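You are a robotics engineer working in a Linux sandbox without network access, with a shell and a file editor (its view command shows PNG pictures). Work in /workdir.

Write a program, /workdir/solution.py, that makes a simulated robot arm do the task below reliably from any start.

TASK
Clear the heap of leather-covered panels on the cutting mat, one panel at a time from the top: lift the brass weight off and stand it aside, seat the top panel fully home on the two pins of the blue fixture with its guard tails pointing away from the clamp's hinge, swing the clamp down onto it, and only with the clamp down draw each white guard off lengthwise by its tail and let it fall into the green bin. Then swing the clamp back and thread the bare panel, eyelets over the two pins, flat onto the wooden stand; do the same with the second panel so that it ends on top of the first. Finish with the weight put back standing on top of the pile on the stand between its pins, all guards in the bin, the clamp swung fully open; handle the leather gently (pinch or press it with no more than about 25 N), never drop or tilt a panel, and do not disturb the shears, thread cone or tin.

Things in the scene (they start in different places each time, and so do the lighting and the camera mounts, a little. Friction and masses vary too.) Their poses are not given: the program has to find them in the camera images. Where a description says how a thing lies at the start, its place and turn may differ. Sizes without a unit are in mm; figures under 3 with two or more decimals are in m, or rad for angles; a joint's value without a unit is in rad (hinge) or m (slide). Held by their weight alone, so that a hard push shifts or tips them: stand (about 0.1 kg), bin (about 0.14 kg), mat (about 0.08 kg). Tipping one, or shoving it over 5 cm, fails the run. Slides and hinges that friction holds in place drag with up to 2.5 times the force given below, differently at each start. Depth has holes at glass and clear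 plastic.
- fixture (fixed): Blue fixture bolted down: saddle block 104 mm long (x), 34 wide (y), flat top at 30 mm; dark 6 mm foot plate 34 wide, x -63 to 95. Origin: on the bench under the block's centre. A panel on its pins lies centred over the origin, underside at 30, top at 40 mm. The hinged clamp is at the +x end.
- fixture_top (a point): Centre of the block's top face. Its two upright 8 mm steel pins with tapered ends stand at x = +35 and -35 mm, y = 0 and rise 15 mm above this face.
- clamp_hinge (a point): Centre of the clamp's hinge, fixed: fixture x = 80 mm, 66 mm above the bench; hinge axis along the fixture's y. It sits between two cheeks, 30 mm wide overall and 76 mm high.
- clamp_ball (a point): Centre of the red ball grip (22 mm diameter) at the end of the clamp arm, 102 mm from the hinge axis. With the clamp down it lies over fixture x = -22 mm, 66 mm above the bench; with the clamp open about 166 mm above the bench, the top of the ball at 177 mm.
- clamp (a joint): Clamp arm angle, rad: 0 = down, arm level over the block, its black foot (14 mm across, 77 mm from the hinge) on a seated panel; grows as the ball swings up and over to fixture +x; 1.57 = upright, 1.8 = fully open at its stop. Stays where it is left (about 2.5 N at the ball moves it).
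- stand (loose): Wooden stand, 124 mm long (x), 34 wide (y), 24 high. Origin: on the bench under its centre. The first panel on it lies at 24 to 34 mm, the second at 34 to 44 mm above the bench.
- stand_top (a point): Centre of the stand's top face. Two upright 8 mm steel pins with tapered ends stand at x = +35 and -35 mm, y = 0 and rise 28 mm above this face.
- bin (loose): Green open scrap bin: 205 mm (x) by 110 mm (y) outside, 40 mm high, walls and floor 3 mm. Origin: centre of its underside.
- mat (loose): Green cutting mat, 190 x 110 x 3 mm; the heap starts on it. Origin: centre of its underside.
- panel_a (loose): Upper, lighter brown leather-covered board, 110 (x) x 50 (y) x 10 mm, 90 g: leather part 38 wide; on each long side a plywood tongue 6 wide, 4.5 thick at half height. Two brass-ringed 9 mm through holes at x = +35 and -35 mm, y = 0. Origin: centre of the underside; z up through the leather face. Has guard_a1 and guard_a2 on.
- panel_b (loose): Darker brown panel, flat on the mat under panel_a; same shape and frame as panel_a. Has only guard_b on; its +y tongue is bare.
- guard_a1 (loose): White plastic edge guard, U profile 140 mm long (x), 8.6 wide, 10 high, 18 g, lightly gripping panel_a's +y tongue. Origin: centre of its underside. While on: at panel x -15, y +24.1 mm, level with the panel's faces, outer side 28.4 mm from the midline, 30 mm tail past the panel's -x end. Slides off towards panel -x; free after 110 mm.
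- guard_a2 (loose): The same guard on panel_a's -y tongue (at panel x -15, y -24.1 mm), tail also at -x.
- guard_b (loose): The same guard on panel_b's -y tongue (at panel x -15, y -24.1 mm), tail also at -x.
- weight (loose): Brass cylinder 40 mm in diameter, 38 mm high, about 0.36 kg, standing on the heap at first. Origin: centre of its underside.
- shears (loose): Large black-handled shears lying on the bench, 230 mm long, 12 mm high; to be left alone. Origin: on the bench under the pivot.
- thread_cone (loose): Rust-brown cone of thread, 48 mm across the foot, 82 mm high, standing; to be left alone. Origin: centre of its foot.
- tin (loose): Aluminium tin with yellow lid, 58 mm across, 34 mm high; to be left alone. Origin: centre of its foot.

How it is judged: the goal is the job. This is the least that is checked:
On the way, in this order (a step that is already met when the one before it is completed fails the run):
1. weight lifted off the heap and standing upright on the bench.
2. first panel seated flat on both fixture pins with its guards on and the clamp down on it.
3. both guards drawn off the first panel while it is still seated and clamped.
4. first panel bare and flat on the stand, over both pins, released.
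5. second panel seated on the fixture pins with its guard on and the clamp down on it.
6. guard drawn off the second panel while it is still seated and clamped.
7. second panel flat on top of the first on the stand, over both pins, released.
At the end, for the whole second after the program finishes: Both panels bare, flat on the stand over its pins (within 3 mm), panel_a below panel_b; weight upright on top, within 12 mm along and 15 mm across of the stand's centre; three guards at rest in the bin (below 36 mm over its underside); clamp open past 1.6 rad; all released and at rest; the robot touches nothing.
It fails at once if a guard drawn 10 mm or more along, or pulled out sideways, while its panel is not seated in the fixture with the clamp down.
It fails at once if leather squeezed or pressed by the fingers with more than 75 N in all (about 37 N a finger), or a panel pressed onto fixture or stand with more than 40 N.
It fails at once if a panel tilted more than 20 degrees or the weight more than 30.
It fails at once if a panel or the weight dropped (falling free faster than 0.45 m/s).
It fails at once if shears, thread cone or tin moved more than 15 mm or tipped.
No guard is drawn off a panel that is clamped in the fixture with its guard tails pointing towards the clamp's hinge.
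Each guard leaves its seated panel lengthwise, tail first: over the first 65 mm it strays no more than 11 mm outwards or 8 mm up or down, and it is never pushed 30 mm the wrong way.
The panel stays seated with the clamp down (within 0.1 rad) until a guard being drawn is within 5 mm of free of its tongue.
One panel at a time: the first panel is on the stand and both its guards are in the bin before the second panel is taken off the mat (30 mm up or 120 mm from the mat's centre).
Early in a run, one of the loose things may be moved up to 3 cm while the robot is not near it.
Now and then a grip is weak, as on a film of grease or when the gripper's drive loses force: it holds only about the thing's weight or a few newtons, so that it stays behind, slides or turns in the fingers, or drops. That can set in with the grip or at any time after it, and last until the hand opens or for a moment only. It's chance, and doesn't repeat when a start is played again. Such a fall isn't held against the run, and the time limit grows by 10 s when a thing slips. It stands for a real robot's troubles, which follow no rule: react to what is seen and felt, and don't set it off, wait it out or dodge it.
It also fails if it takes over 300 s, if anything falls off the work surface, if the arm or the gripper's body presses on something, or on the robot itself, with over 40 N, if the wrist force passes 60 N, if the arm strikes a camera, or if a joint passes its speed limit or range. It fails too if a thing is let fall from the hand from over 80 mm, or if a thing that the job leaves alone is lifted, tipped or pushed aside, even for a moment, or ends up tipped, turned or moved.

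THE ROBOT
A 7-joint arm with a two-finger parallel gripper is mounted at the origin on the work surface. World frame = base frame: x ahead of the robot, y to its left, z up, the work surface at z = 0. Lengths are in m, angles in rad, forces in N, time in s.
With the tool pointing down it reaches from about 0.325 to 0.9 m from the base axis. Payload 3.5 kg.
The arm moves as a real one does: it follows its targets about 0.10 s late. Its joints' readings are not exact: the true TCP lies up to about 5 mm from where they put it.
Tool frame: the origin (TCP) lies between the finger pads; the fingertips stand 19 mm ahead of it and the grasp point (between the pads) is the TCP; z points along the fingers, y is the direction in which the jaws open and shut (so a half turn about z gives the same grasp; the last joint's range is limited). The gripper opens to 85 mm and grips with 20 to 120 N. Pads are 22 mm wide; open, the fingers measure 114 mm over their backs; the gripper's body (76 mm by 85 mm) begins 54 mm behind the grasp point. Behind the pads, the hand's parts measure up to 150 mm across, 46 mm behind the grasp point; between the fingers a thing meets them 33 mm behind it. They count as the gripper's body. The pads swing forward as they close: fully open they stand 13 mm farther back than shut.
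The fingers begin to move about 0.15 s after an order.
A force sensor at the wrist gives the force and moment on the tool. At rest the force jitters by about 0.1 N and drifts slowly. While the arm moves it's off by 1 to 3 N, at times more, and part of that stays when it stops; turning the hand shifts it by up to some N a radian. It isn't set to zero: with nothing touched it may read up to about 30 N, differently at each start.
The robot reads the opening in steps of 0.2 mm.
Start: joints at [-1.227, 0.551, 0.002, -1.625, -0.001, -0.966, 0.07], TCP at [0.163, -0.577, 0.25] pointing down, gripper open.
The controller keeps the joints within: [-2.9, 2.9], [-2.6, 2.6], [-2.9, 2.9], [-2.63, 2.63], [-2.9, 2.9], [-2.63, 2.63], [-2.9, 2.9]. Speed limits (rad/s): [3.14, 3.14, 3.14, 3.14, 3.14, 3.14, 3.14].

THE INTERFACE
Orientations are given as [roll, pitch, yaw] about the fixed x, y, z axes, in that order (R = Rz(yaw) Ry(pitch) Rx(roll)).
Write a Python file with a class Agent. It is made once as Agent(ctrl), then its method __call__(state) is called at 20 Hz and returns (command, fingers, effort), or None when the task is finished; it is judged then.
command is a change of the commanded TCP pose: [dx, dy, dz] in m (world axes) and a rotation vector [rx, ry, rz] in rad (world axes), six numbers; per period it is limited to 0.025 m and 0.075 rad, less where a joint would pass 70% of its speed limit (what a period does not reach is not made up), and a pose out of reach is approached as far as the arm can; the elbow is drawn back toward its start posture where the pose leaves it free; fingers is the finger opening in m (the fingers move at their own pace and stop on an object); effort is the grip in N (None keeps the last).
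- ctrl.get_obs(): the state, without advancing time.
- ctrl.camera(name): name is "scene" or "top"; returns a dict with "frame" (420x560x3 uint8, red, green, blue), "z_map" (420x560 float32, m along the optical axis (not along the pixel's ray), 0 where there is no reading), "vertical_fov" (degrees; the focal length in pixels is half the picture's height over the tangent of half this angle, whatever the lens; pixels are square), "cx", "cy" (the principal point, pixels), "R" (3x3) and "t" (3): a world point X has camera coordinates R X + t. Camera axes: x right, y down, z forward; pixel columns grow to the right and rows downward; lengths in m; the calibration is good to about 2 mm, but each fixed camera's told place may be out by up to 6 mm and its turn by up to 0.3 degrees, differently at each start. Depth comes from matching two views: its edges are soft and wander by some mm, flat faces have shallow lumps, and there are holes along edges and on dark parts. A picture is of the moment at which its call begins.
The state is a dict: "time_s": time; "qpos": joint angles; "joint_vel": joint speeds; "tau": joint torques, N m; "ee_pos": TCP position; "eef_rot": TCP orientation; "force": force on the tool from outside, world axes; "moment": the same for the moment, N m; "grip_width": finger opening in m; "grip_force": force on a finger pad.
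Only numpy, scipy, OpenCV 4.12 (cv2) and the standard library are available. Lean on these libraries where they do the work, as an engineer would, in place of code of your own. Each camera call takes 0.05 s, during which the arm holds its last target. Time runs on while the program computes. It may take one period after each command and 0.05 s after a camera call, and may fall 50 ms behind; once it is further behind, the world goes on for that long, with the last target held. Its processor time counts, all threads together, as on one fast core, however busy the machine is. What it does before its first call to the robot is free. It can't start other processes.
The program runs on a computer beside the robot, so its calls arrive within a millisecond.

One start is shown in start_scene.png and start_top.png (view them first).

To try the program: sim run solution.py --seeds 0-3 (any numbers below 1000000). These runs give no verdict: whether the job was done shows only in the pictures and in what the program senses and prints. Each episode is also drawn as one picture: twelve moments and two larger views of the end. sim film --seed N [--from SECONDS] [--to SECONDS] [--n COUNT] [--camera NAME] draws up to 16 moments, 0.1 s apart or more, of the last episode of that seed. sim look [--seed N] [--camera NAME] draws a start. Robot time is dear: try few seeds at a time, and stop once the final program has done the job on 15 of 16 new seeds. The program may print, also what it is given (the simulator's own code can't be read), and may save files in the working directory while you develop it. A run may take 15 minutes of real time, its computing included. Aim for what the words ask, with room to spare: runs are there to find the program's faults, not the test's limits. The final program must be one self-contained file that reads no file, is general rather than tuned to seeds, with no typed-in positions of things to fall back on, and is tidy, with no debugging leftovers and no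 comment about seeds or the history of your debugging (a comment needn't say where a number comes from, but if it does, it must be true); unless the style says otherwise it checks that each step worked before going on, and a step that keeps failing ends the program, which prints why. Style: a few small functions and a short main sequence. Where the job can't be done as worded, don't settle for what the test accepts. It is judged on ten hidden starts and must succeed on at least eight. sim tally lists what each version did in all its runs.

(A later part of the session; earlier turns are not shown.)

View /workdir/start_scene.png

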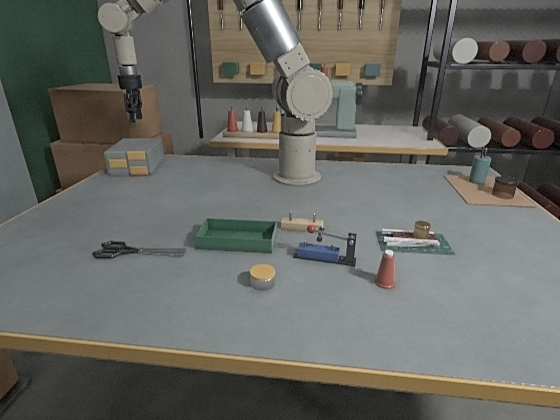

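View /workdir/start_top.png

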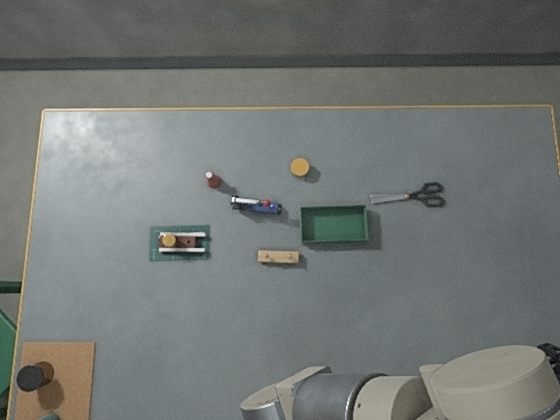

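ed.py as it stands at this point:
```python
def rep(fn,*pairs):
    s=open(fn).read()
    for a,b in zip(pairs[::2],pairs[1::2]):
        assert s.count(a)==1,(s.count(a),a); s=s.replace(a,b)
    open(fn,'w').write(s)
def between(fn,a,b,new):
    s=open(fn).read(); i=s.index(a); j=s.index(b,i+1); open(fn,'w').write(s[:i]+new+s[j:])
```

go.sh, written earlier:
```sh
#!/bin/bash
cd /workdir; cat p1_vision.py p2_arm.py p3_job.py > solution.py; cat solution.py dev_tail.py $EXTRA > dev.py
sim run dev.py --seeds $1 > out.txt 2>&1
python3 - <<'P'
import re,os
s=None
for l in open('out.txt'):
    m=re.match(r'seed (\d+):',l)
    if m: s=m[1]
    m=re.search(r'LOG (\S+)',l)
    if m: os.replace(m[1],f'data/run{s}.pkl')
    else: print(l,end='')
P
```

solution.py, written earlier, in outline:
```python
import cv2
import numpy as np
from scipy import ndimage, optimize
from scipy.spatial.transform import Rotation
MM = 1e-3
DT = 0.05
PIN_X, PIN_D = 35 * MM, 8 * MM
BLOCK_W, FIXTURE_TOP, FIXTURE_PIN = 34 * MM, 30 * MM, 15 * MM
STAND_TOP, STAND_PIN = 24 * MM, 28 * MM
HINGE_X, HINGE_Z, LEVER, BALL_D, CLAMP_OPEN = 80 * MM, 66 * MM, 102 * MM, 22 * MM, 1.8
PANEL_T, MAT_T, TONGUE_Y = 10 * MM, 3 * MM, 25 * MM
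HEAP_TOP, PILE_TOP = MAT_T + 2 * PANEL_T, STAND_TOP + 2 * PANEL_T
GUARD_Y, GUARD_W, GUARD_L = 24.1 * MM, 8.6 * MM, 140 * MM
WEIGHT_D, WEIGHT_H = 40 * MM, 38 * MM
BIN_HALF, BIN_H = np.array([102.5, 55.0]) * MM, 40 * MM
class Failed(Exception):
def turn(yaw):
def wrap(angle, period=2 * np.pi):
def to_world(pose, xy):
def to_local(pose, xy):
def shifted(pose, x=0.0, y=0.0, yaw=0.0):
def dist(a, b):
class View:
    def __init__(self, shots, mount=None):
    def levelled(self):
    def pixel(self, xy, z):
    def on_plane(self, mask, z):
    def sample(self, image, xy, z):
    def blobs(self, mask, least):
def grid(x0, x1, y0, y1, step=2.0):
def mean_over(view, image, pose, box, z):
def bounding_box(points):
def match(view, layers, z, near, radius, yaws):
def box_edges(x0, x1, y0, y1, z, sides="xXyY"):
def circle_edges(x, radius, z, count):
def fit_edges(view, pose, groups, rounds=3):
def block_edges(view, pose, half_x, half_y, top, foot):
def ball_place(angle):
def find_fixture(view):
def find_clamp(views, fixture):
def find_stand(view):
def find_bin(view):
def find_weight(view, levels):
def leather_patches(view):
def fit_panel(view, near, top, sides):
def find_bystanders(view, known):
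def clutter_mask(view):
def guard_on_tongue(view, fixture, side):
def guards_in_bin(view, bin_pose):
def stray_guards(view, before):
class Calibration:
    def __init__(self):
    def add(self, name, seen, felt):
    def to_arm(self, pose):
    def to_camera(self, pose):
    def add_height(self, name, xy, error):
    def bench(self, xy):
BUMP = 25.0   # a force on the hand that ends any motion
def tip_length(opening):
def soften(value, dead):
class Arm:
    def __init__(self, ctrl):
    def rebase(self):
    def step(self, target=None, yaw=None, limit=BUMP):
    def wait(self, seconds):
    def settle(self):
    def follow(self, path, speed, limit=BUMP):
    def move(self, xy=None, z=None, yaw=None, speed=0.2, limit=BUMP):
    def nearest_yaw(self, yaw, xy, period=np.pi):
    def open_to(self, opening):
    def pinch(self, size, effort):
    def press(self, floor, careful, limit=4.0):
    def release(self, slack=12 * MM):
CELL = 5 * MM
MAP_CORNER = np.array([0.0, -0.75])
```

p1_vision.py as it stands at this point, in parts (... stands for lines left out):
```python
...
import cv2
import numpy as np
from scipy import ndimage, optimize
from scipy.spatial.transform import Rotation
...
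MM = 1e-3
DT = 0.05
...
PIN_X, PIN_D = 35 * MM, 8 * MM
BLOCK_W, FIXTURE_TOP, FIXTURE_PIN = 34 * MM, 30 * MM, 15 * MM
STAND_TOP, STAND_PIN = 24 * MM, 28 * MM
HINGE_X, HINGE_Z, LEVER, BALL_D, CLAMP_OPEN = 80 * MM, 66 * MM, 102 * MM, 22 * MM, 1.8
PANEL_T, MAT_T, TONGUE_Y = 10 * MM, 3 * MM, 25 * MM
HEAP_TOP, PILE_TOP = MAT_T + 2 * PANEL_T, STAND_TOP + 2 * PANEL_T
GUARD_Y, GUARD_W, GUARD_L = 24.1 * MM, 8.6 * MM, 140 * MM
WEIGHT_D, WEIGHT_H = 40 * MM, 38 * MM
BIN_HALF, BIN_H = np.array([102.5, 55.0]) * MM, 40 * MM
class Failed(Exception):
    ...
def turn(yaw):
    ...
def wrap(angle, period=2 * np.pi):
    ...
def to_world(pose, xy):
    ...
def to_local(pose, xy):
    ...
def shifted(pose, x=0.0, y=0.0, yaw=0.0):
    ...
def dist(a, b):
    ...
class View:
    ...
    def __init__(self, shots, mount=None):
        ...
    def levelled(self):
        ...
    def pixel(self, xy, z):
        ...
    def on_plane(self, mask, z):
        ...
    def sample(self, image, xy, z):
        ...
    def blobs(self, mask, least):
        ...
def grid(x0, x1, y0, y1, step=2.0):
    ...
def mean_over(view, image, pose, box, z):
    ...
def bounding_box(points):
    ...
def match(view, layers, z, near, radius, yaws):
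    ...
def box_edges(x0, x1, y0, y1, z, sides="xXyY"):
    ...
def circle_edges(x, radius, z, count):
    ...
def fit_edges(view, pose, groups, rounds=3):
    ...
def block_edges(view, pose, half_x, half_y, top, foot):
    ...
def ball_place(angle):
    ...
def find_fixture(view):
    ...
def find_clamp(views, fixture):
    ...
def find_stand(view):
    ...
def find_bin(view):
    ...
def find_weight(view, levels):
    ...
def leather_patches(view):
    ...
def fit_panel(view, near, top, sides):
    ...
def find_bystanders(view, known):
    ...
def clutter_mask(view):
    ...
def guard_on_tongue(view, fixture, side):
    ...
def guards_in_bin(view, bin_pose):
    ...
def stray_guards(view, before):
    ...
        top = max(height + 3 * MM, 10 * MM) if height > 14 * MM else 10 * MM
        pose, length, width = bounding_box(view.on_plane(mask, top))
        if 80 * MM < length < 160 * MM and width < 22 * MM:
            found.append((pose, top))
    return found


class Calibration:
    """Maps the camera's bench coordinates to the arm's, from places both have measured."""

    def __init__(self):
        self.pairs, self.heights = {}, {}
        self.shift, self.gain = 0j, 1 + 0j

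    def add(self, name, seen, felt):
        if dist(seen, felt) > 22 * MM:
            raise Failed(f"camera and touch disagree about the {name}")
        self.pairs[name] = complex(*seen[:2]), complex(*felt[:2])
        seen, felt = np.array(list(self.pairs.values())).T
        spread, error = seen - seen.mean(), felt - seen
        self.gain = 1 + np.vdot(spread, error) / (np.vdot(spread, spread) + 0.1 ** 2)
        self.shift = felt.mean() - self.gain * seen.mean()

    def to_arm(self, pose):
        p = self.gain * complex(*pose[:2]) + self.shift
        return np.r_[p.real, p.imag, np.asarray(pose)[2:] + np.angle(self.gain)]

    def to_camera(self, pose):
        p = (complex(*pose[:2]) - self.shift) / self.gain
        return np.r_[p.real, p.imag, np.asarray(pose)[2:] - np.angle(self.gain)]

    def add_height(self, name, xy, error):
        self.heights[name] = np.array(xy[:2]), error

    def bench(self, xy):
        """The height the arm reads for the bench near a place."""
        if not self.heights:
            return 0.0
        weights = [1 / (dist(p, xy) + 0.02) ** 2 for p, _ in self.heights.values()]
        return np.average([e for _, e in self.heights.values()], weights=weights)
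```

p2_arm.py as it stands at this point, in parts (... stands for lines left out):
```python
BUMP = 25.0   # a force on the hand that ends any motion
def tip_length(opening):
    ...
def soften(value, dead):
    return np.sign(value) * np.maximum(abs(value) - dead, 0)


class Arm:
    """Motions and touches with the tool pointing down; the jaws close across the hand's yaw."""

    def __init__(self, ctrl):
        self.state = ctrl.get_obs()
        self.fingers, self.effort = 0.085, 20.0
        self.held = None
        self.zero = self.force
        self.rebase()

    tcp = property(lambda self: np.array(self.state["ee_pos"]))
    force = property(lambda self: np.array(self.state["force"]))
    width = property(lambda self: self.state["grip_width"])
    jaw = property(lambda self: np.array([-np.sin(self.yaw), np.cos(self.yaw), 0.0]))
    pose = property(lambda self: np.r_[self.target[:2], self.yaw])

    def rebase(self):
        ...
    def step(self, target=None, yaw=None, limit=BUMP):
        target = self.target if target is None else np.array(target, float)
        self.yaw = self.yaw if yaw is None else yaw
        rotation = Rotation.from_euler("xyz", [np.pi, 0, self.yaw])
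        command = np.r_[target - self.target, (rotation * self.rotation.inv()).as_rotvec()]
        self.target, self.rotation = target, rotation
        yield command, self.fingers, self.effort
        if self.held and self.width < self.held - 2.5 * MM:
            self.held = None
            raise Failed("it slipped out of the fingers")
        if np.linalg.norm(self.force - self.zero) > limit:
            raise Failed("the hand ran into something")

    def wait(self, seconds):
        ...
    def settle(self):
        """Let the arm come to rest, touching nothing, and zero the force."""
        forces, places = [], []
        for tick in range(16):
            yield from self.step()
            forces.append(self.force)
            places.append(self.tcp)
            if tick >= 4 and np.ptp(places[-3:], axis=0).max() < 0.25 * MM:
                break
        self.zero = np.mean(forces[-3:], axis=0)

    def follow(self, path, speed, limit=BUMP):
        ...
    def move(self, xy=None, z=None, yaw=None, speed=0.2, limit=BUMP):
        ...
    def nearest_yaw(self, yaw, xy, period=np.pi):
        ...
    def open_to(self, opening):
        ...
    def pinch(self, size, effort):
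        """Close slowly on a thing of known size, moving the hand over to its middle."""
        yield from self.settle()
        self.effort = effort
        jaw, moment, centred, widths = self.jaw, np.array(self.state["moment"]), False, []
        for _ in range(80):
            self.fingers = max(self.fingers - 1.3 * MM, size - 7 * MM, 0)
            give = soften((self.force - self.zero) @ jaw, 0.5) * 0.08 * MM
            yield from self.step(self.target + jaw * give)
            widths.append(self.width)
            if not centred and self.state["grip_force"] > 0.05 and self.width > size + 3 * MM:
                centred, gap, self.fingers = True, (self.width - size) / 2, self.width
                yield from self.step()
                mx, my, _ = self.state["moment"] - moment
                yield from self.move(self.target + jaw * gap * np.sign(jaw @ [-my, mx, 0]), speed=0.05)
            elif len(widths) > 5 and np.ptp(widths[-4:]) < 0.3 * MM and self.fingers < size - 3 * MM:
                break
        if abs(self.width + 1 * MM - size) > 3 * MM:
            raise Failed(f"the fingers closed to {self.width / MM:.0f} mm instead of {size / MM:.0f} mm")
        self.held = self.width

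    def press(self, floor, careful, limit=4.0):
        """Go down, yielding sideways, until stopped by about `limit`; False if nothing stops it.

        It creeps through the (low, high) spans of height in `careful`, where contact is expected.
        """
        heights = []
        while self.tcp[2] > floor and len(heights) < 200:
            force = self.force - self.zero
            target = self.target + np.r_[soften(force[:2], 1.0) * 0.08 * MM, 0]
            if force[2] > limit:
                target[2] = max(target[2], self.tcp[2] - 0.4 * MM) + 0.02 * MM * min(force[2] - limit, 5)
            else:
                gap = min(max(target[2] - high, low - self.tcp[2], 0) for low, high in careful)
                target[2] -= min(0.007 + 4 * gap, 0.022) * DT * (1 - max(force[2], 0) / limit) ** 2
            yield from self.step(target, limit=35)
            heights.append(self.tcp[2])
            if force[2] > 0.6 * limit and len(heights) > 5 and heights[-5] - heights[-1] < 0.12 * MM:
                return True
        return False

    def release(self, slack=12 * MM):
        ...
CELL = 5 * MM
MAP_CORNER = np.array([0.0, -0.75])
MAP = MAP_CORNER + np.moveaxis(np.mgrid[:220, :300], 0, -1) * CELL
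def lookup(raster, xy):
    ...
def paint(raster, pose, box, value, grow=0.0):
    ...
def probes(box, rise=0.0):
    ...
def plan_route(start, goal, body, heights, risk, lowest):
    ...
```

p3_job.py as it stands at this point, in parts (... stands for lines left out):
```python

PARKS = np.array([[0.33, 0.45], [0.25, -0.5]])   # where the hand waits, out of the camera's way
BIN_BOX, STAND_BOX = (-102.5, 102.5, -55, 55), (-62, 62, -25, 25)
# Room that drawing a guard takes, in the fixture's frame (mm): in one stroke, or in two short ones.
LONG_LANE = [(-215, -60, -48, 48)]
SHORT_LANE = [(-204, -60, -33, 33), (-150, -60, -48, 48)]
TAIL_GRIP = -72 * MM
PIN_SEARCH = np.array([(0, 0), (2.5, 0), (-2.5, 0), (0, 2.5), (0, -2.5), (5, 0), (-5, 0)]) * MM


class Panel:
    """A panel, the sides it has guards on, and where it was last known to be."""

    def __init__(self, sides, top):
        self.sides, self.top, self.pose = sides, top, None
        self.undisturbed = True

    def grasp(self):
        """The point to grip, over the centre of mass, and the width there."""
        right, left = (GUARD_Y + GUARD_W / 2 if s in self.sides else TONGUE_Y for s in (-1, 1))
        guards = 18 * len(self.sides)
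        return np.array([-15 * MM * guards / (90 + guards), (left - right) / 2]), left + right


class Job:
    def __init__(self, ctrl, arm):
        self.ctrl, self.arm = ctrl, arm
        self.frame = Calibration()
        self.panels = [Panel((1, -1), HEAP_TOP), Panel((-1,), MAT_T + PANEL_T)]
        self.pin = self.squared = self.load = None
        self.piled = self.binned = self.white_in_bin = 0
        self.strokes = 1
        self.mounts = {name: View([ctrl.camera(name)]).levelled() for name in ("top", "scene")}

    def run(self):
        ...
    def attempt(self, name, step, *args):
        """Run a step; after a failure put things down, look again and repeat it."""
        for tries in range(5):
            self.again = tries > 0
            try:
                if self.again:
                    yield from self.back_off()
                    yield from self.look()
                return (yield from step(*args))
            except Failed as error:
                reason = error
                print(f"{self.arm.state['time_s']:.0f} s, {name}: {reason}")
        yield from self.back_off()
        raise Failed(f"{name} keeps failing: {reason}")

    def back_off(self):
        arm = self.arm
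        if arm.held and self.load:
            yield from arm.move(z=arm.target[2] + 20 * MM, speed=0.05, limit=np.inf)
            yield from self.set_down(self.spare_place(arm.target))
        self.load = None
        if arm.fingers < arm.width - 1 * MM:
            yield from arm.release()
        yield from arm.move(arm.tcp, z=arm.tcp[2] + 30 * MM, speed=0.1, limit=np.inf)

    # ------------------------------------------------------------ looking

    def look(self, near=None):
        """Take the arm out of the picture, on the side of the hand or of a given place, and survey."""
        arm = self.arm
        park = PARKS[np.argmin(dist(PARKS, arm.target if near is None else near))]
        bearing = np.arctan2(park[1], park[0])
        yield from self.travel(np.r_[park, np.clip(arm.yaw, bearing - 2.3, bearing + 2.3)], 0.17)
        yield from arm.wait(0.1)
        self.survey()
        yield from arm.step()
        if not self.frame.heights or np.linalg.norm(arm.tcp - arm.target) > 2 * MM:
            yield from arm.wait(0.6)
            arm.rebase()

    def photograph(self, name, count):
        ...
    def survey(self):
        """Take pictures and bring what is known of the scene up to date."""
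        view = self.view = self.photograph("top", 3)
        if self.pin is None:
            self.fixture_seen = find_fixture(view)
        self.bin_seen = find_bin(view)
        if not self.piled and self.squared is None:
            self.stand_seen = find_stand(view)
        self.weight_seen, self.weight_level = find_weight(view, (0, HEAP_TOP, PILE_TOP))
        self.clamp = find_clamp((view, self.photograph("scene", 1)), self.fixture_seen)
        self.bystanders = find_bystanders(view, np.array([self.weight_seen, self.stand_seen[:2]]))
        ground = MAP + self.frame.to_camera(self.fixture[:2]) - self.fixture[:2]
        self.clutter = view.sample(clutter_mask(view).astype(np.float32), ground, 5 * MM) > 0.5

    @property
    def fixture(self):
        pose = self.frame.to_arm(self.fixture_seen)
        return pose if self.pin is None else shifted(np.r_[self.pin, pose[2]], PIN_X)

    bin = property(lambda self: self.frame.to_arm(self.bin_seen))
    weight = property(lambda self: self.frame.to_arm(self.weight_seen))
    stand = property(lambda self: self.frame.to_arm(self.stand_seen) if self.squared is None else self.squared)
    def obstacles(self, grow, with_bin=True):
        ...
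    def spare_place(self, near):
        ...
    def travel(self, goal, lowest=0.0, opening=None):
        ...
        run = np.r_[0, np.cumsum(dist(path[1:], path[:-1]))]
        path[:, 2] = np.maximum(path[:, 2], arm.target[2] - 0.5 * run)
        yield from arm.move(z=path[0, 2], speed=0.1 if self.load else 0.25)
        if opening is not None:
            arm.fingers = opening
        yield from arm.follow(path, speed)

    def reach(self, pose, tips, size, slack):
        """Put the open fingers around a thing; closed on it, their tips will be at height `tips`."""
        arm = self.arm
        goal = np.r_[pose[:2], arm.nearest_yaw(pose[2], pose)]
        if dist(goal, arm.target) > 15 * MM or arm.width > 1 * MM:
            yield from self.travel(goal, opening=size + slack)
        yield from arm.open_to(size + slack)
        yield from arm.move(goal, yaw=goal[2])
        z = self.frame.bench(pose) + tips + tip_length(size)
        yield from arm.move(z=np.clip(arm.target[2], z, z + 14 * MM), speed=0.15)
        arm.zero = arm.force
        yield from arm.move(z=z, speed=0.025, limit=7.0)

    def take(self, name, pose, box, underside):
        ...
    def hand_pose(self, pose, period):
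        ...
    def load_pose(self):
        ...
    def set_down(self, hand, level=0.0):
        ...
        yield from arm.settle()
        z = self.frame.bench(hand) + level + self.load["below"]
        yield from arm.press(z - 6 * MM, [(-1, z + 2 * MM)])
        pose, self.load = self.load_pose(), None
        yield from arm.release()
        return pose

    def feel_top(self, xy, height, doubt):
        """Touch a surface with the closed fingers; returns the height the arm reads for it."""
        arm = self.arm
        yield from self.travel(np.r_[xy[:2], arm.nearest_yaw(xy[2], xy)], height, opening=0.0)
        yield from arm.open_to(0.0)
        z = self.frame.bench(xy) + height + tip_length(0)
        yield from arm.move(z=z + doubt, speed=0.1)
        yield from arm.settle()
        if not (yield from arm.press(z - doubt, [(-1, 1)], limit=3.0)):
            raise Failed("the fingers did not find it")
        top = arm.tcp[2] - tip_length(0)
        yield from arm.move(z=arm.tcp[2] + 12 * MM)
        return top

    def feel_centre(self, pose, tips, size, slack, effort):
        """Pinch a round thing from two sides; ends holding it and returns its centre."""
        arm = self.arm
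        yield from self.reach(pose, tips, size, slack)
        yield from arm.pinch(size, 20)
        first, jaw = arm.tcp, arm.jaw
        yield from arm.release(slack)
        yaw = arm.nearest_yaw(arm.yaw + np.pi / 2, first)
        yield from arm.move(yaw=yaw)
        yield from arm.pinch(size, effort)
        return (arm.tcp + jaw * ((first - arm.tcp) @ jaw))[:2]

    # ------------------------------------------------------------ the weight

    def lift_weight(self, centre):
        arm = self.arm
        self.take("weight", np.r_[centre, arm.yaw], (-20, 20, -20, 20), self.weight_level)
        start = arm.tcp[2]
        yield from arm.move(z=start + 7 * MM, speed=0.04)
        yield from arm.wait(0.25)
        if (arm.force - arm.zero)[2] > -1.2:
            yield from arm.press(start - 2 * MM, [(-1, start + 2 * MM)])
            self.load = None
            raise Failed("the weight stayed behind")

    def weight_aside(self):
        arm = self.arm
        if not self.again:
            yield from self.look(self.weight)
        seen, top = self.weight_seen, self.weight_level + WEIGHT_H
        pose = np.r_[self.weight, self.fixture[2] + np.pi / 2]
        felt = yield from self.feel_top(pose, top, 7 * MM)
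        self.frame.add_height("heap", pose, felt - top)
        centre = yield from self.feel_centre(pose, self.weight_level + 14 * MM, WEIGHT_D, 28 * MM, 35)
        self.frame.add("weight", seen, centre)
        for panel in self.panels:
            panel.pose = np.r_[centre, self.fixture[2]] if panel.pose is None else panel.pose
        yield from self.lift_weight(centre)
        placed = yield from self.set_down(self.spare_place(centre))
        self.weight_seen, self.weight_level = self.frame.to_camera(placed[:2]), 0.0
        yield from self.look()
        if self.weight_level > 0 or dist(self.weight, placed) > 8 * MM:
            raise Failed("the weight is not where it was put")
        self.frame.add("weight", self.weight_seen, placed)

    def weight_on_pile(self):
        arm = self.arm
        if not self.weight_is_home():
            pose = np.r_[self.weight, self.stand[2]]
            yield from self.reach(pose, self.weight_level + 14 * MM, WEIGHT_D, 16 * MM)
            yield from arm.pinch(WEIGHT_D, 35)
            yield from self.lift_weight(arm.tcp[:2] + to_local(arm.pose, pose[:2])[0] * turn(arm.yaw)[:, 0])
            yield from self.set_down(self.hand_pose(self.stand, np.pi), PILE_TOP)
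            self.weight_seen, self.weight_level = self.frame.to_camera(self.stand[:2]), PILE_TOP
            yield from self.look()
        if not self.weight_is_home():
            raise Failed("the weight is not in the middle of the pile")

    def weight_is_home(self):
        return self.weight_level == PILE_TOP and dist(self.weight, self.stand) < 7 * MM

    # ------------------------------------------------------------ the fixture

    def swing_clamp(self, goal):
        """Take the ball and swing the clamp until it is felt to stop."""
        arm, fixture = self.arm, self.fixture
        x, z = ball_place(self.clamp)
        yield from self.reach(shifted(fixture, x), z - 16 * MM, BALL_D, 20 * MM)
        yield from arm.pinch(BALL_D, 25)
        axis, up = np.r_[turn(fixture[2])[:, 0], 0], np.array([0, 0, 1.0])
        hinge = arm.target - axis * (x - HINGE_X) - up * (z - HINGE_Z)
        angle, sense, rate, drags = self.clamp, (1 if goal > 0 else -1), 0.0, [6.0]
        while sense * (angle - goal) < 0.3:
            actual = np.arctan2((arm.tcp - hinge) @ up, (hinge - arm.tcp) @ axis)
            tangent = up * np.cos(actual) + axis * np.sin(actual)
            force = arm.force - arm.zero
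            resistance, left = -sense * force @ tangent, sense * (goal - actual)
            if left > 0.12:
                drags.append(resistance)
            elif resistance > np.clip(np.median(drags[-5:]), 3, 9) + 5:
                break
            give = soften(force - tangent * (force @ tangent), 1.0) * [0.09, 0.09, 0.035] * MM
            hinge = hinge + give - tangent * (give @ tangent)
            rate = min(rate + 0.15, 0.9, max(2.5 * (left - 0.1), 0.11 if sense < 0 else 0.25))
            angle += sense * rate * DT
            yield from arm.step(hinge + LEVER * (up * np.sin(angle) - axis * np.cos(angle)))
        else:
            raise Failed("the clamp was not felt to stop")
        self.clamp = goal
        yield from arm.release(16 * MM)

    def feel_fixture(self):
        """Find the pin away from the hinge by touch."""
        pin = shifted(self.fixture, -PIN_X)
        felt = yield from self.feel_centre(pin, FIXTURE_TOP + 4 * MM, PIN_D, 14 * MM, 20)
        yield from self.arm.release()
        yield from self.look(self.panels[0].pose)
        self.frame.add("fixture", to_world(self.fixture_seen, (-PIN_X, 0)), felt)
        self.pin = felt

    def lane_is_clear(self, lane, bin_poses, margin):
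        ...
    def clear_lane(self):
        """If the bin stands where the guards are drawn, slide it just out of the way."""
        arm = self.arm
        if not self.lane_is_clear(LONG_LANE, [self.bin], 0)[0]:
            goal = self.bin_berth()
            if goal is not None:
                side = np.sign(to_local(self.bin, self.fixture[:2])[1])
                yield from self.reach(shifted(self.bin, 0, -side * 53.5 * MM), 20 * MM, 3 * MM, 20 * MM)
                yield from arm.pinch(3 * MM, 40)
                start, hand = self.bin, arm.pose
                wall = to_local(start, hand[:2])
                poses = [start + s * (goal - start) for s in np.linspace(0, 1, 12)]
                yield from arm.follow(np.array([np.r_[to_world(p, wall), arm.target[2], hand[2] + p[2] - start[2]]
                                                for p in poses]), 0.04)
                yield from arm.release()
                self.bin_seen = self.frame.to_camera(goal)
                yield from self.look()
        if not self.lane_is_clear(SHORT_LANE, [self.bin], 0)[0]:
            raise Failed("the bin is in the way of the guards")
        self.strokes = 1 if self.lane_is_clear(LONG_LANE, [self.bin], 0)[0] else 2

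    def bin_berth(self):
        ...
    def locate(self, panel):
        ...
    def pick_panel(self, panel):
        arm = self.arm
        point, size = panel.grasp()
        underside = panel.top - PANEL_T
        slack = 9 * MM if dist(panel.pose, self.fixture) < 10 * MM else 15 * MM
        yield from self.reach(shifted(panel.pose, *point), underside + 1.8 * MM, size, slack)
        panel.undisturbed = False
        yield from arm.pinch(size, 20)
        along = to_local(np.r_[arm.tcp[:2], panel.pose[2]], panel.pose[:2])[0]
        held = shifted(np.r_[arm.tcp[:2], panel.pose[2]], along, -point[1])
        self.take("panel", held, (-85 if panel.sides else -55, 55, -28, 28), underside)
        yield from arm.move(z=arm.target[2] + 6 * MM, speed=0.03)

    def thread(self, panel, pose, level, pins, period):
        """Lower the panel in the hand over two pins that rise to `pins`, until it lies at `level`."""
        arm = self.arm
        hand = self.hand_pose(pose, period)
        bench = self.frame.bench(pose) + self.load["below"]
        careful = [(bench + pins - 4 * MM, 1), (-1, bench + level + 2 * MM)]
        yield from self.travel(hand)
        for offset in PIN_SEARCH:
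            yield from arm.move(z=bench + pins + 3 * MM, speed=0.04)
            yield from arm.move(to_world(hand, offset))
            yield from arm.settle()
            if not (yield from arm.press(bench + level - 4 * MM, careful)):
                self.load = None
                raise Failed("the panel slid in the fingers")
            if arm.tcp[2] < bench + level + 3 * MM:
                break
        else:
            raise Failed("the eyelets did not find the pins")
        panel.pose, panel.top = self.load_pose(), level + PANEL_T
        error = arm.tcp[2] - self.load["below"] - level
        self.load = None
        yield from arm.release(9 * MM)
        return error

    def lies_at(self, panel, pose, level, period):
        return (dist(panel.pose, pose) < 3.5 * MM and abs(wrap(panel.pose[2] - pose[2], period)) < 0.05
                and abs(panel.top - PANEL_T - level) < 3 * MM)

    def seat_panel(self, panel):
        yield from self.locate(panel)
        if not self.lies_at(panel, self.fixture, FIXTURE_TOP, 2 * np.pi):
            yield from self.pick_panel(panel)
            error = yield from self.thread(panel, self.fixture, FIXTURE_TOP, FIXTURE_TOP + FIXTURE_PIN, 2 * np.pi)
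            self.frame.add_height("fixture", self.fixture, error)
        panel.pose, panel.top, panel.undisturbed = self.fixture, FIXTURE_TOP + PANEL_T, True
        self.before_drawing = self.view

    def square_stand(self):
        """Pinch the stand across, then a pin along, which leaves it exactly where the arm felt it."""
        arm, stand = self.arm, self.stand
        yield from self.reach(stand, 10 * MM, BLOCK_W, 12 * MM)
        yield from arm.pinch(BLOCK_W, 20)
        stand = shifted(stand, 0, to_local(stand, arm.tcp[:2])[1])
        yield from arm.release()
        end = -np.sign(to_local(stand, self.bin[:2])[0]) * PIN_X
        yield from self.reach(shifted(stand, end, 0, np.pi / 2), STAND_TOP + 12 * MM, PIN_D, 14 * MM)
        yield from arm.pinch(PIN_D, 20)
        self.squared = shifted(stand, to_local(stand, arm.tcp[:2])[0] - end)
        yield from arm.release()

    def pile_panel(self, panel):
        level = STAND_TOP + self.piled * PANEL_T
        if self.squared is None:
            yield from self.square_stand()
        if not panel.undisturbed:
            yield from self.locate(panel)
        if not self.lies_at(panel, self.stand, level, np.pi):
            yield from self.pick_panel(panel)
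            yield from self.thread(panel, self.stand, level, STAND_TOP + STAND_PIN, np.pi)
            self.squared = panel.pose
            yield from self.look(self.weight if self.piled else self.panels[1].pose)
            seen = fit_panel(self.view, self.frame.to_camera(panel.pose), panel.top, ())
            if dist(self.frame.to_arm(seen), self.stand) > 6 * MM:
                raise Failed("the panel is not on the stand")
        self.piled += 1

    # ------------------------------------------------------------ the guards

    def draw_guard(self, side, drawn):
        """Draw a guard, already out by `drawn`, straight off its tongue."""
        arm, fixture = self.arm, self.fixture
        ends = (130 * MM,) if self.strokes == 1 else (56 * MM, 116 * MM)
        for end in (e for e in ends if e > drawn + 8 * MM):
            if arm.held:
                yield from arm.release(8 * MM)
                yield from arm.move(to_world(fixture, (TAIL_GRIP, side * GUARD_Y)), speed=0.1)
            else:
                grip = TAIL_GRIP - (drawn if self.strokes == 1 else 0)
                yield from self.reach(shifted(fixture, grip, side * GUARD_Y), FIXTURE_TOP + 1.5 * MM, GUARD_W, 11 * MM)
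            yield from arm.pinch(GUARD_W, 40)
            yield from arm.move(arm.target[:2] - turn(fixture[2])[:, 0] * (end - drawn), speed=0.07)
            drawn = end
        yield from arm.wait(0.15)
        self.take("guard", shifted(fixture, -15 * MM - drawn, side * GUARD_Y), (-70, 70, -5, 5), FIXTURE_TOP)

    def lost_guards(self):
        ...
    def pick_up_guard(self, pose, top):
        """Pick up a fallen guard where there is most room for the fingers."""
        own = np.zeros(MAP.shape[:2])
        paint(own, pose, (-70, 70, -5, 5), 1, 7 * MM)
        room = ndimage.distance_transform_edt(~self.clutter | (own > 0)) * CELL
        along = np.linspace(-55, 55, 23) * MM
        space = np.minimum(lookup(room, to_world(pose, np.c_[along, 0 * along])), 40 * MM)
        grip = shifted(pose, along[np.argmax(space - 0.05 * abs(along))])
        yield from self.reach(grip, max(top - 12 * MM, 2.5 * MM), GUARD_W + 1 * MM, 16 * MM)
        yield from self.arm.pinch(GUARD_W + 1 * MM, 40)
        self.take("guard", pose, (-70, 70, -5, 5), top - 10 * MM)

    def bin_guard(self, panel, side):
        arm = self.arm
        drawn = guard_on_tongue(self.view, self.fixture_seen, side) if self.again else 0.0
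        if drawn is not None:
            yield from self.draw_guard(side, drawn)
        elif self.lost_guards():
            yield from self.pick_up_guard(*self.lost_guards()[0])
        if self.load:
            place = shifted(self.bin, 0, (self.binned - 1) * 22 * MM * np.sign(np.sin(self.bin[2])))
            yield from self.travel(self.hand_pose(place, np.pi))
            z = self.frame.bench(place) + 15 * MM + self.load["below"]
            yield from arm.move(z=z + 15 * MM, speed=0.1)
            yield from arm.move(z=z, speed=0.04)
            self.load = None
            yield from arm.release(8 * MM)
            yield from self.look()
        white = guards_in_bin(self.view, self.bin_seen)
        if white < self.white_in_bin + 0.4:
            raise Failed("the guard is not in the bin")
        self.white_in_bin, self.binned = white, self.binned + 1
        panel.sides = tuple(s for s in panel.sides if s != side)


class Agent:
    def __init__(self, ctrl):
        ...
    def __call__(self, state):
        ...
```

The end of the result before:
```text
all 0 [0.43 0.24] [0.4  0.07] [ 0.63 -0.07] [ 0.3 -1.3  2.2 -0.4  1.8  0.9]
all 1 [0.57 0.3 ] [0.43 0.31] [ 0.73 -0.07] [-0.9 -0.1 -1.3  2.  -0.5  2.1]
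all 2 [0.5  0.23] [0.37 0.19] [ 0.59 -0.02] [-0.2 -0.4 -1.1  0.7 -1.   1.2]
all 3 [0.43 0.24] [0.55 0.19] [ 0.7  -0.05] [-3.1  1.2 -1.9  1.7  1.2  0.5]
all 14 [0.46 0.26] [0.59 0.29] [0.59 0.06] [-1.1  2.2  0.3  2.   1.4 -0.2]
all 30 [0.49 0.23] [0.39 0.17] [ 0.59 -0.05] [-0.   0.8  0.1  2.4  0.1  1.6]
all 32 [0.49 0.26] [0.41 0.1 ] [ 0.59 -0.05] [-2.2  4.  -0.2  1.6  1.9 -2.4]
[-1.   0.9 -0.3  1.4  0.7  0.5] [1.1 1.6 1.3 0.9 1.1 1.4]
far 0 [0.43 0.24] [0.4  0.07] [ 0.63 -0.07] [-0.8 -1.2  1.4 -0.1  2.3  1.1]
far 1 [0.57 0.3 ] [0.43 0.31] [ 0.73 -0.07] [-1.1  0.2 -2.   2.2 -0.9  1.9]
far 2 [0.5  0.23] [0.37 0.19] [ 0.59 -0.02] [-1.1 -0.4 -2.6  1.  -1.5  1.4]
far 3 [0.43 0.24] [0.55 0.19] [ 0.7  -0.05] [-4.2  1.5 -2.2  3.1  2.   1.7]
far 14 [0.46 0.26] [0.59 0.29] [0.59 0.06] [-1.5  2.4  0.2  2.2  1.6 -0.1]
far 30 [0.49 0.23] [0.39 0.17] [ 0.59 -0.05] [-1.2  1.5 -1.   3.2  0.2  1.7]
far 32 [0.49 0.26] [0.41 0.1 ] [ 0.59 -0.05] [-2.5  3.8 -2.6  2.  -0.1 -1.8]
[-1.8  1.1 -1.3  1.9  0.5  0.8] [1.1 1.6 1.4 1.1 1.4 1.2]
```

```bash
cd /workdir; for s in $(seq 48 247); do sim look --seed $s --camera top >/dev/null; done; cat > t9.py <<'E'
from solution import *
import pickle
c=pickle.load(open('data/s3.pkl','rb'))['top'][0]; v0=View([c]); flat=(-v0.eye[2]/v0.rays[...,2]).astype(np.float32)
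res=[]
for i in range(1,241):
    im=cv2.imread(f'pics/look_{i}.png')[...,::-1]; v=View([dict(c,frame=im,z_map=flat)])
    try:
        m=v.blobs(v.yellow<-.07,40)[0][0]; blue=np.maximum(v.rgb[...,2]-v.rgb[...,0],0); blue/=np.percentile(blue[m],70)
        r,_,_=bounding_box(v.on_plane(m,.03)); f,_=match(v,[(np.minimum(blue,1),[((-52,52,-17,17),1)])],.024,r,.02,np.radians(np.arange(74,107,2)))
        e=np.array(block_edges(v,f,52,17,.03,.006)); f=fit_edges(v,f,[(blue,e[(e[:,2]!=0)|(e[:,3]>0)])],5)
        tin=st=bn=None
        for m,_ in v.blobs((v.yellow>.1)&(v.red>.06),150):
            p,l,w=bounding_box(v.on_plane(m,.03))
            if 50*MM<w and l<80*MM and p[0]>.65: tin=p
            if 110*MM<l<145*MM and w<48*MM and v.light[m].mean()>.8 and p[1]<.2: st=p
        bn=bounding_box(v.on_plane(v.blobs((v.red<-.12)&(v.yellow>.12),900)[0][0],.04))[0]
        def d(p,box):
            x,y=to_local(f,p)/MM; return np.hypot(max(box[0]-x,x-box[1],0),max(abs(y)-box[2],0))
        res.append((i+7,d(tin[:2],(-215,11,0))-29,min(d(to_world(st,(x,0)),(-215,-60,0)) for x in(-.035,.035))-4,*(to_local(f,tin[:2])/MM),*(to_local(f,bn[:2])/MM),np.degrees(wrap(bn[2]-f[2],np.pi))))
    except Exception as ex: print(i+7,repr(ex))
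res=np.array(res); np.set_printoptions(suppress=True,precision=0,linewidth=150); print(len(res))
print('tin',res[np.argsort(res[:,1])[:12]][:,[0,1,3,4]]); print('stand',res[np.argsort(res[:,2])[:8]][:,[0,2]])
b=res[(res[:,6]<110)&(res[:,5]>-325)]; print('bin',len(b),b[np.argsort(b[:,6])][:,[0,5,6,7]])
E
python3 t9.py
```

```text
197 TypeError("'NoneType' object is not subscriptable")
239
tin [[ 135.   25. -115.  -54.]
 [ 181.   28. -130.  -57.]
 [ 214.   29. -125.  -58.]
 [ 187.   41.  -95.  -70.]
 [  41.   42.  -99.  -71.]
 [ 190.   42.  -57.  -71.]
 [ 165.   43.  -18.  -72.]
 [ 103.   43. -125.  -72.]
 [ 182.   44.    4.  -73.]
 [ 238.   45.   -5.  -74.]
 [ 232.   45.  -16.  -74.]
 [  75.   45.  -64.  -74.]]
stand [[167. 111.]
 [139. 112.]
 [ 12. 114.]
 [102. 115.]
 [171. 119.]
 [157. 119.]
 [ 65. 121.]
 [242. 122.]]
bin 19 [[ 118. -235.    5.   10.]
 [  87. -206.   23.   -5.]
 [  15. -313.   32.   14.]
 [  79. -230.   41.   11.]
 [  32. -254.   51.    5.]
 [  30. -219.   60.   -0.]
 [ 204. -253.   63.    1.]
 [  70. -197.   64.  -12.]
 [  14. -209.   65.  -13.]
 [ 208. -224.   70.    4.]
 [  65. -296.   80.    1.]
 [ 240. -214.   80.    0.]
 [  62. -306.   86.   -1.]
 [  22. -254.   87.   -8.]
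 [  97.  224.   94.  -14.]
 [ 129.  216.  101.   -3.]
 [ 205. -237.  101.    8.]
 [ 172. -290.  103.    3.]
 [ 130. -266.  108.    5.]]
```

```bash
cd /workdir; python3 - <<'E'
from ed import *
between('p1_vision.py','class Calibration','    def add_height','''class Calibration:
    """Maps the camera's bench coordinates to the arm's, from places both have measured.

    The difference is taken to be a shift, a slight turn and scaling, and a small smooth remainder.
    """

    def __init__(self):
        self.pairs, self.heights = {}, {}

    def add(self, name, seen, felt):
        if dist(seen, felt) > 20 * MM:
            raise Failed(f"camera and touch disagree about the {name}")
        self.pairs[name] = complex(*seen[:2]), complex(*felt[:2])

    def offset(self, xy):
        if not self.pairs:
            return np.zeros(2)
        seen, felt = np.array(list(self.pairs.values())).T

        def covariance(a, b):
            a, b = a - seen.mean(), b - seen.mean()
            return 0.01 ** 2 + 0.005 ** 2 * a * b.conj() + MM ** 2 * np.exp(-abs(a - b) ** 2 / 0.2 ** 2)

        weights = np.linalg.solve(covariance(seen[:, None], seen) + (0.7 * MM) ** 2 * np.eye(len(seen)), felt - seen)
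        offset = covariance(complex(*xy[:2]), seen) @ weights
        return np.array([offset.real, offset.imag])

    def to_arm(self, pose):
        return np.r_[pose[:2] + self.offset(pose), pose[2:]]

    def to_camera(self, pose):
        return np.r_[pose[:2] - self.offset(pose), pose[2:]]

''')
rep('p2_arm.py','''        self.held = None
        self.zero = self.force
''','''        self.held, self.weak = None, False   # the width of what is gripped; whether the grip has failed
        self.can_let_go = lambda: True
        self.zero, self.zero_moment = self.force, self.moment
''','''    width = property(''','''    moment = property(lambda self: np.array(self.state["moment"]))
    width = property(''',
'''        if np.linalg.norm(self.force - self.zero) > limit:''','''        if self.held:
            self.weak = self.weak or self.state["grip_force"] < 0.3 * self.effort
            if self.weak and self.can_let_go():
                raise Failed("the grip went weak")
        if np.linalg.norm(self.force - self.zero) > limit:''',
'''            forces.append(self.force)''','''            forces.append(np.r_[self.force, self.moment])''',
'''        self.zero = np.mean(forces[-3:], axis=0)''','''        self.zero, self.zero_moment = np.split(np.mean(forces[-3:], axis=0), 2)''',
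'''jaw, moment, centred, widths = self.jaw, np.array(self.state["moment"]), False, []''','jaw, centred, widths = self.jaw, False, []',
'self.state["moment"] - moment','self.moment - self.zero_moment',
'        self.held = self.width\n','        self.held, self.weak = self.width, False\n',
'''            yield from self.step(target, limit=35)''','''            twist = soften((self.moment - self.zero_moment)[2], 0.025)
            yield from self.step(target, self.yaw + 0.012 * twist, limit=35)''',
'Go down, yielding sideways, until','Go down, yielding sideways and in yaw, until')

rep('p3_job.py',
'(0, 2.5), (0, -2.5), (5, 0), (-5, 0)]','(5, 0), (-5, 0), (0, 2.5), (0, -2.5)]',
'''        self.strokes = 1
''','''        self.strokes = 1
        self.stand_seen = None
        arm.can_let_go = self.can_let_go
''','for tries in range(5):','for tries in range(6):')
between('p3_job.py','    def back_off','    # ---','''    def back_off(self):
        """Put down whatever is still in the hand, and clear off upward."""
        arm = self.arm
        if arm.held and self.load:
            level = self.load.level_below(arm.pose)
            self.load.landing = True
            if level is None:
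                yield from arm.move(z=arm.target[2] + 10 * MM, speed=0.04, limit=np.inf)
                yield from self.travel(self.spare_place(arm.target))
            yield from self.set_down(level or 0.0)
        self.load = None
        if arm.fingers < arm.width - 1 * MM:
            yield from arm.release()
        yield from arm.move(arm.tcp, z=arm.tcp[2] + 30 * MM, speed=0.1, limit=np.inf)

    def can_let_go(self):
        """Whether to stop for a weak grip: not over things that the load would tumble on."""
        load = self.load
        return load is None or (not load.landing and load.level_below(self.arm.pose) is not None)

''')
rep('p3_job.py','class Job:','''class Load:
    """The thing in the hand: its pose in the hand's frame, its outline and where it can be put down."""

    def __init__(self, name, pose, box, level, hand, below, taken):
        self.name, self.origin, self.level, self.below, self.taken = name, pose, level, below, taken
        self.grip = np.r_[to_local(hand, pose[:2]), pose[2] - hand[2]]
        self.body = probes(box)
        self.body[:, :2] = to_world(self.grip, self.body[:, :2])
        self.landing = False

    def pose(self, hand):
        return shifted(hand, *self.grip)

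    def level_below(self, hand):
        """The height of the surface below, if that is bare bench or the place it was taken from."""
        if self.level is not None and dist(self.pose(hand), self.origin) < 3 * MM:
            return self.level
        return None if lookup(self.taken, to_world(hand, self.body[:, :2])).any() else 0.0


class Job:''')
between('p3_job.py','    def take(','    def feel_top','''    def take(self, name, pose, box, level, returnable=True):
        """Note that the thing at `pose`, lying at `level`, is now in the hand."""
        arm = self.arm
        taken = ndimage.distance_transform_edt(self.obstacles(0) + self.clutter == 0) * CELL < 25 * MM
        below = arm.tcp[2] - self.frame.bench(pose) - level
        self.load = Load(name, pose, box, level if returnable else None, arm.actual, below, taken)

    def carry(self, pose, period):
        """Bring the load over `pose`, which repeats every `period` of yaw."""
        grip = self.load.grip
        yaw = self.arm.nearest_yaw(pose[2] - grip[2], pose, period)
        yield from self.travel(np.r_[pose[:2] - turn(yaw) @ grip[:2], yaw])
        self.load.landing = True

    def set_down(self, level):
        """Lower the load onto the surface beneath it and let go; returns its pose."""
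        arm = self.arm
        self.load.landing = True
        yield from arm.settle()
        z = self.frame.bench(arm.target) + level + self.load.below
        yield from arm.press(z - 6 * MM, [(-1, z + 2 * MM)])
        pose, self.load = self.load.pose(arm.actual), None
        yield from arm.release()
        return pose

''')
rep('p2_arm.py','''    pose = property(lambda self: np.r_[self.target[:2], self.yaw])
''','''    pose = property(lambda self: np.r_[self.target[:2], self.yaw])
    actual = property(lambda self: np.r_[self.tcp[:2], self.yaw])
''')
s=open('p3_job.py').read()
for k in ('name','body','below'): s=s.replace(f'self.load["{k}"]',f'self.load.{k}')
open('p3_job.py','w').write(s)
between('p3_job.py','    def reach(','    def take(','''    def reach(self, pose, top, tips, size, slack):
        """Put the open fingers around a thing of height `top`; closed on it, their tips are at `tips`."""
        arm = self.arm
        goal = np.r_[pose[:2], arm.nearest_yaw(pose[2], pose)]
        if dist(goal, arm.target) > 15 * MM or arm.width > 1 * MM:
            yield from self.travel(goal, top, opening=size + slack)
        yield from arm.open_to(size + slack)
        yield from arm.move(goal, yaw=goal[2])
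        bench = self.frame.bench(pose)
        yield from arm.move(z=min(arm.target[2], bench + top + 7 * MM + tip_length(size + slack)), speed=0.15)
        arm.zero = arm.force
        yield from arm.move(z=bench + tips + tip_length(size), speed=0.025, limit=7.0)

''')
rep('p3_job.py','def feel_centre(self, pose, tips,','def feel_centre(self, pose, top, tips,','self.reach(pose, tips, size, slack)','self.reach(pose, top, tips, size, slack)',
'self.reach(shifted(fixture, x), z - 16','self.reach(shifted(fixture, x), z + BALL_D / 2, z - 16',
'self.feel_centre(pin, FIXTURE_TOP + 4 * MM','self.feel_centre(pin, FIXTURE_TOP + FIXTURE_PIN, FIXTURE_TOP + 6 * MM',
'-side * 53.5 * MM), 20 * MM','-side * 53.5 * MM), BIN_H, 20 * MM',
'self.reach(shifted(panel.pose, *point), underside','self.reach(shifted(panel.pose, *point), panel.top, underside',
'self.reach(stand, 10 * MM','self.reach(stand, STAND_TOP, 10 * MM',
'''        yield from self.reach(shifted(stand, end, 0, np.pi / 2), STAND_TOP + 12 * MM, PIN_D, 14 * MM)''','''        top = STAND_TOP + STAND_PIN
        yield from self.reach(shifted(stand, end, 0, np.pi / 2), top, top - 15 * MM, PIN_D, 14 * MM)''',
'self.reach(grip, max(top','self.reach(grip, top, max(top',
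'''(-70, 70, -5, 5), top - 10 * MM)''','''(-70, 70, -5, 5), top - 10 * MM, returnable=False)''',
'''            yield from self.travel(self.hand_pose(place, np.pi))''','''            yield from self.carry(place, np.pi)''',
'''        if not self.piled and self.squared is None:
            self.stand_seen = find_stand(view)
''','''        self.track_stand()
''',
'''    @property
    def fixture''','''    def track_stand(self):
        """Follow the stand, or the pile on it; what was felt of it holds until it is seen to move."""
        try:
            if self.piled:
                self.stand_seen = fit_panel(self.view, self.stand_seen, self.panels[self.piled - 1].top, ())
            else:
                self.stand_seen = find_stand(self.view)
        except Failed:
            if self.stand_seen is None:
                raise
            return   # something lies on it
        if self.squared is not None and not same_pose(self.frame.to_arm(self.stand_seen), self.squared, np.pi):
            self.squared = None

    @property
    def fixture''',
'class Panel:','''def same_pose(a, b, period):
    return dist(a, b) < 5 * MM and abs(wrap(a[2] - b[2], period)) < 0.05


class Panel:''')
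between('p3_job.py','    def lift_weight','    def weight_is_home','''    def lift_weight(self, centre):
        arm = self.arm
        self.take("weight", np.r_[centre, arm.yaw], (-20, 20, -20, 20), self.weight_level)
        yield from arm.move(z=arm.tcp[2] + 7 * MM, speed=0.04)
        yield from arm.wait(0.25)
        if (arm.force - arm.zero)[2] > -1.2:
            raise Failed("the weight stayed behind")

    def weight_aside(self):
        """Take the weight off the heap, using it to compare the camera's measure with the arm's."""
        if not self.again:
            yield from self.look(self.weight)
        seen, level, top = self.weight_seen, self.weight_level, self.weight_level + WEIGHT_H
        pose = np.r_[self.weight, self.fixture[2] + np.pi / 2]
        if level == HEAP_TOP:
            for panel in self.panels:
                panel.pose = np.r_[self.weight, self.fixture[2]]
            felt = yield from self.feel_top(pose, top, 7 * MM)
            self.frame.add_height("heap", pose, felt - top)
        centre = yield from self.feel_centre(pose, top, level + 14 * MM, WEIGHT_D, 28 * MM, 35)
        self.frame.add("weight", seen, centre)
        yield from self.lift_weight(centre)
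        yield from self.travel(self.spare_place(centre))
        placed = yield from self.set_down(0.0)
        self.weight_seen, self.weight_level = self.frame.to_camera(placed[:2]), 0.0
        yield from self.look()
        if self.weight_level > 0 or dist(self.weight, placed) > 5 * MM:
            raise Failed("the weight is not where it was put")
        self.frame.add("weight aside", self.weight_seen, placed)

    def weight_on_pile(self):
        arm = self.arm
        if not self.weight_is_home():
            pose, level = np.r_[self.weight, self.stand[2]], self.weight_level
            yield from self.reach(pose, level + WEIGHT_H, level + 14 * MM, WEIGHT_D, 16 * MM)
            yield from arm.pinch(WEIGHT_D, 35)
            yield from self.lift_weight(shifted(pose, 0, to_local(pose, arm.tcp[:2])[1])[:2])
            yield from self.carry(self.stand, np.pi)
            yield from self.set_down(PILE_TOP)
            self.weight_seen, self.weight_level = self.frame.to_camera(self.stand[:2]), PILE_TOP
            yield from self.look()
        if not self.weight_is_home():
            raise Failed("the weight is not in the middle of the pile")

''')
between('p3_job.py','    def thread(','    def square_stand','''    def thread(self, panel, pose, level, pins, period):
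        """Lower the panel in the hand over two pins that rise to `pins`, until it lies at `level`.

        Returns the height the arm reads for the bench there.
        """
        arm, load = self.arm, self.load
        bench = self.frame.bench(pose) + load.below
        careful = [(bench + pins - 4 * MM, 1), (-1, bench + level + 2 * MM)]
        yield from self.carry(pose, period)
        hand = arm.pose
        for offset in PIN_SEARCH:
            yield from arm.move(z=bench + pins + 3 * MM, speed=0.04)
            yield from arm.move(to_world(hand, offset))
            yield from arm.settle()
            if not (yield from arm.press(bench + level - 4 * MM, careful)):
                self.load = None
                raise Failed("the panel slid in the fingers")
            if arm.tcp[2] < bench + level + 3 * MM:
                break
        else:
            raise Failed("the eyelets did not find the pins")
        panel.pose, panel.top = load.pose(arm.actual), level + PANEL_T
        self.load, height = None, arm.tcp[2] - load.below - level
        yield from arm.release(7 * MM)
        return height

    def lies_at(self, panel, pose, level, period):
        return same_pose(panel.pose, pose, period) and abs(panel.top - PANEL_T - level) < 2.5 * MM

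    def seat_panel(self, panel):
        fixture = self.fixture
        yield from self.locate(panel)
        if not self.lies_at(panel, fixture, FIXTURE_TOP, 2 * np.pi):
            seen = self.frame.to_camera(panel.pose)
            yield from self.pick_panel(panel)
            picked = self.load.origin
            height = yield from self.thread(panel, fixture, FIXTURE_TOP, FIXTURE_TOP + FIXTURE_PIN, 2 * np.pi)
            self.frame.add_height("fixture", fixture, height)
            self.frame.add("panel", seen, to_world(picked, -to_local(fixture, panel.pose[:2])))
        panel.pose, panel.top, panel.undisturbed = fixture, FIXTURE_TOP + PANEL_T, True
        self.before_drawing = self.view

''')
between('p3_job.py','    def pile_panel','    # ---','''    def pile_panel(self, panel):
        level = STAND_TOP + self.piled * PANEL_T
        if not panel.undisturbed:
            yield from self.locate(panel)
        if not self.lies_at(panel, self.stand, level, np.pi):
            if self.squared is None and not self.piled and dist(panel.pose, self.stand) > 0.1:
                yield from self.square_stand()
            yield from self.pick_panel(panel)
            yield from self.thread(panel, self.stand, level, STAND_TOP + STAND_PIN, np.pi)
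            self.squared = panel.pose
            yield from self.look(self.weight if self.piled else self.panels[1].pose)
            seen = fit_panel(self.view, self.frame.to_camera(panel.pose), panel.top, ())
            if dist(self.frame.to_arm(seen), panel.pose) > 8 * MM:
                raise Failed("the panel is not on the stand")
            self.frame.add("stand", seen, panel.pose)
            self.stand_seen, self.squared = seen, panel.pose
        self.piled += 1

''')
rep('p3_job.py','''                grip = TAIL_GRIP - (drawn if self.strokes == 1 else 0)
                yield from self.reach(shifted(fixture, grip, side * GUARD_Y), FIXTURE_TOP + 1.5 * MM, GUARD_W, 11 * MM)''',
'''                grip = shifted(fixture, TAIL_GRIP - (drawn if self.strokes == 1 else 0), side * GUARD_Y)
                yield from self.reach(grip, FIXTURE_TOP + PANEL_T, FIXTURE_TOP + 1.5 * MM, GUARD_W, 9 * MM)''',
'''        self.take("guard", shifted(fixture, -15 * MM - drawn, side * GUARD_Y), (-70, 70, -5, 5), FIXTURE_TOP)''',
'''        pose = shifted(fixture, -15 * MM - drawn, side * GUARD_Y)
        self.take("guard", pose, (-70, 70, -5, 5), FIXTURE_TOP, returnable=False)''')
E
cat > x_tip.py <<'E'

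def run(self):
    arm=self.arm
    self.survey(); self.bin_start=self.bin
    yield from self.attempt("w", self.weight_aside)
    yield from self.attempt("o", self.swing_clamp, CLAMP_OPEN)
    yield from self.attempt("f", self.feel_fixture)
    f=self.fixture
    print('tin',[(to_local(f,self.frame.to_arm(c))/MM).round(1) for c,r,h in self.bystanders])
    for depth in (3,6):
        p=shifted(f,0,.037); p[2]=arm.nearest_yaw(p[2],p)
        yield from self.travel(p,opening=0.); yield from arm.open_to(0)
        yield from arm.move(z=self.frame.bench(p)+.03-depth*MM+.019,speed=.05); yield from arm.settle()
        while np.linalg.norm((arm.force-arm.zero)[:2])<2: yield from arm.step(arm.target-np.r_[turn(f[2])[:,1],0]*.0003)
        print('thick',depth,to_local(f,arm.tcp[:2])[1]/MM-17); yield from arm.move(p)
    P=self.panels[0]
    yield from self.attempt("s", self.seat_panel, P)
    yield from self.attempt("c", self.swing_clamp, 0.)
    yield from self.reach(shifted(f,TAIL_GRIP,GUARD_Y),.04,.0355,GUARD_W,.009); yield from arm.pinch(GUARD_W,40)
    print('w',arm.width); z=arm.target[2]
    for x,dz in ((5,0),(10,2),(15,4),(20,5.5),(40,5.5),(60,5.5),(80,5.5),(100,5.5),(125,5.5)):
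        yield from arm.move(to_world(f,(TAIL_GRIP-x*MM,GUARD_Y)),z+dz*MM,speed=.03); yield from arm.wait(.2)
        print(x,dz,(arm.tcp[2]-z)/MM,(arm.force-arm.zero).round(1),(arm.moment-arm.zero_moment).round(2))
    yield from self.look(); print('clamp',self.clamp)
Job.run=run
E
time EXTRA=x_tip.py ./go.sh 181
```

```text
seed 181: ran (88.86 s, 0.46 s of it while the program computed)
  peaks (forces smoothed over 0.04 s; joint_speed as a share of its limit): {'wrist_N': 16.61, 'joint_speed': 0.49}
  printed:
       cal weight [4.1, 6.6] resid [4.1, 6.6]
       cal weight aside [3.4, 7.5] resid [-0.6, 1.0]
    0-24 w
    24-32 o
       cal fixture [6.0, 6.7] resid [2.5, 0.1]
    32-43 f
    tin [array([-127.7,  -59.5]), array([140.2, -51.7])]
    thick 3 6.847119258061394
    thick 6 6.967311970236469
       thread off [0.1, 0.7] dz 0.0 tries 1
       cal panel [5.0, 6.6] resid [0.8, -0.3]
    54-65 s
    65-74 c
    w 0.006494000000000001
    5 0 0.05296522641418111 [-0.7  1.9  2.7] [0.36 0.12 0.02]
    10 2 1.29495517375975 [ 0.2  0.8 -4. ] [ 0.09 -0.03 -0.  ]
    15 4 3.876061941689532 [-0.4  3.2 -5.4] [0.49 0.07 0.01]
    20 5.5 5.580161092235206 [-0.5  2.4 -5.4] [0.3  0.07 0.01]
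    40 5.5 5.979117491298716 [-0.4  0.3 -2.6] [-0.13  0.04  0.01]
    60 5.5 5.5291647222580895 [-0.3 -0.1 -1.5] [-0.13  0.01  0.01]
    80 5.5 5.512023199266296 [-0.3 -0.1 -1. ] [-0.13  0.01  0.02]
    100 5.5 5.498634170937266 [-0.2 -0.3 -0.8] [-0.14  0.03  0.01]
    125 5.5 5.484490736772575 [-0.2  0.3 -0.1] [0.01 0.   0.01]
    clamp 0.00999999999999994
seed 181 drawn, picture: /workdir/pics/film_30_181.png
1 run

real	2m33.836s
user	0m0.526s
sys	0m0.092s
```

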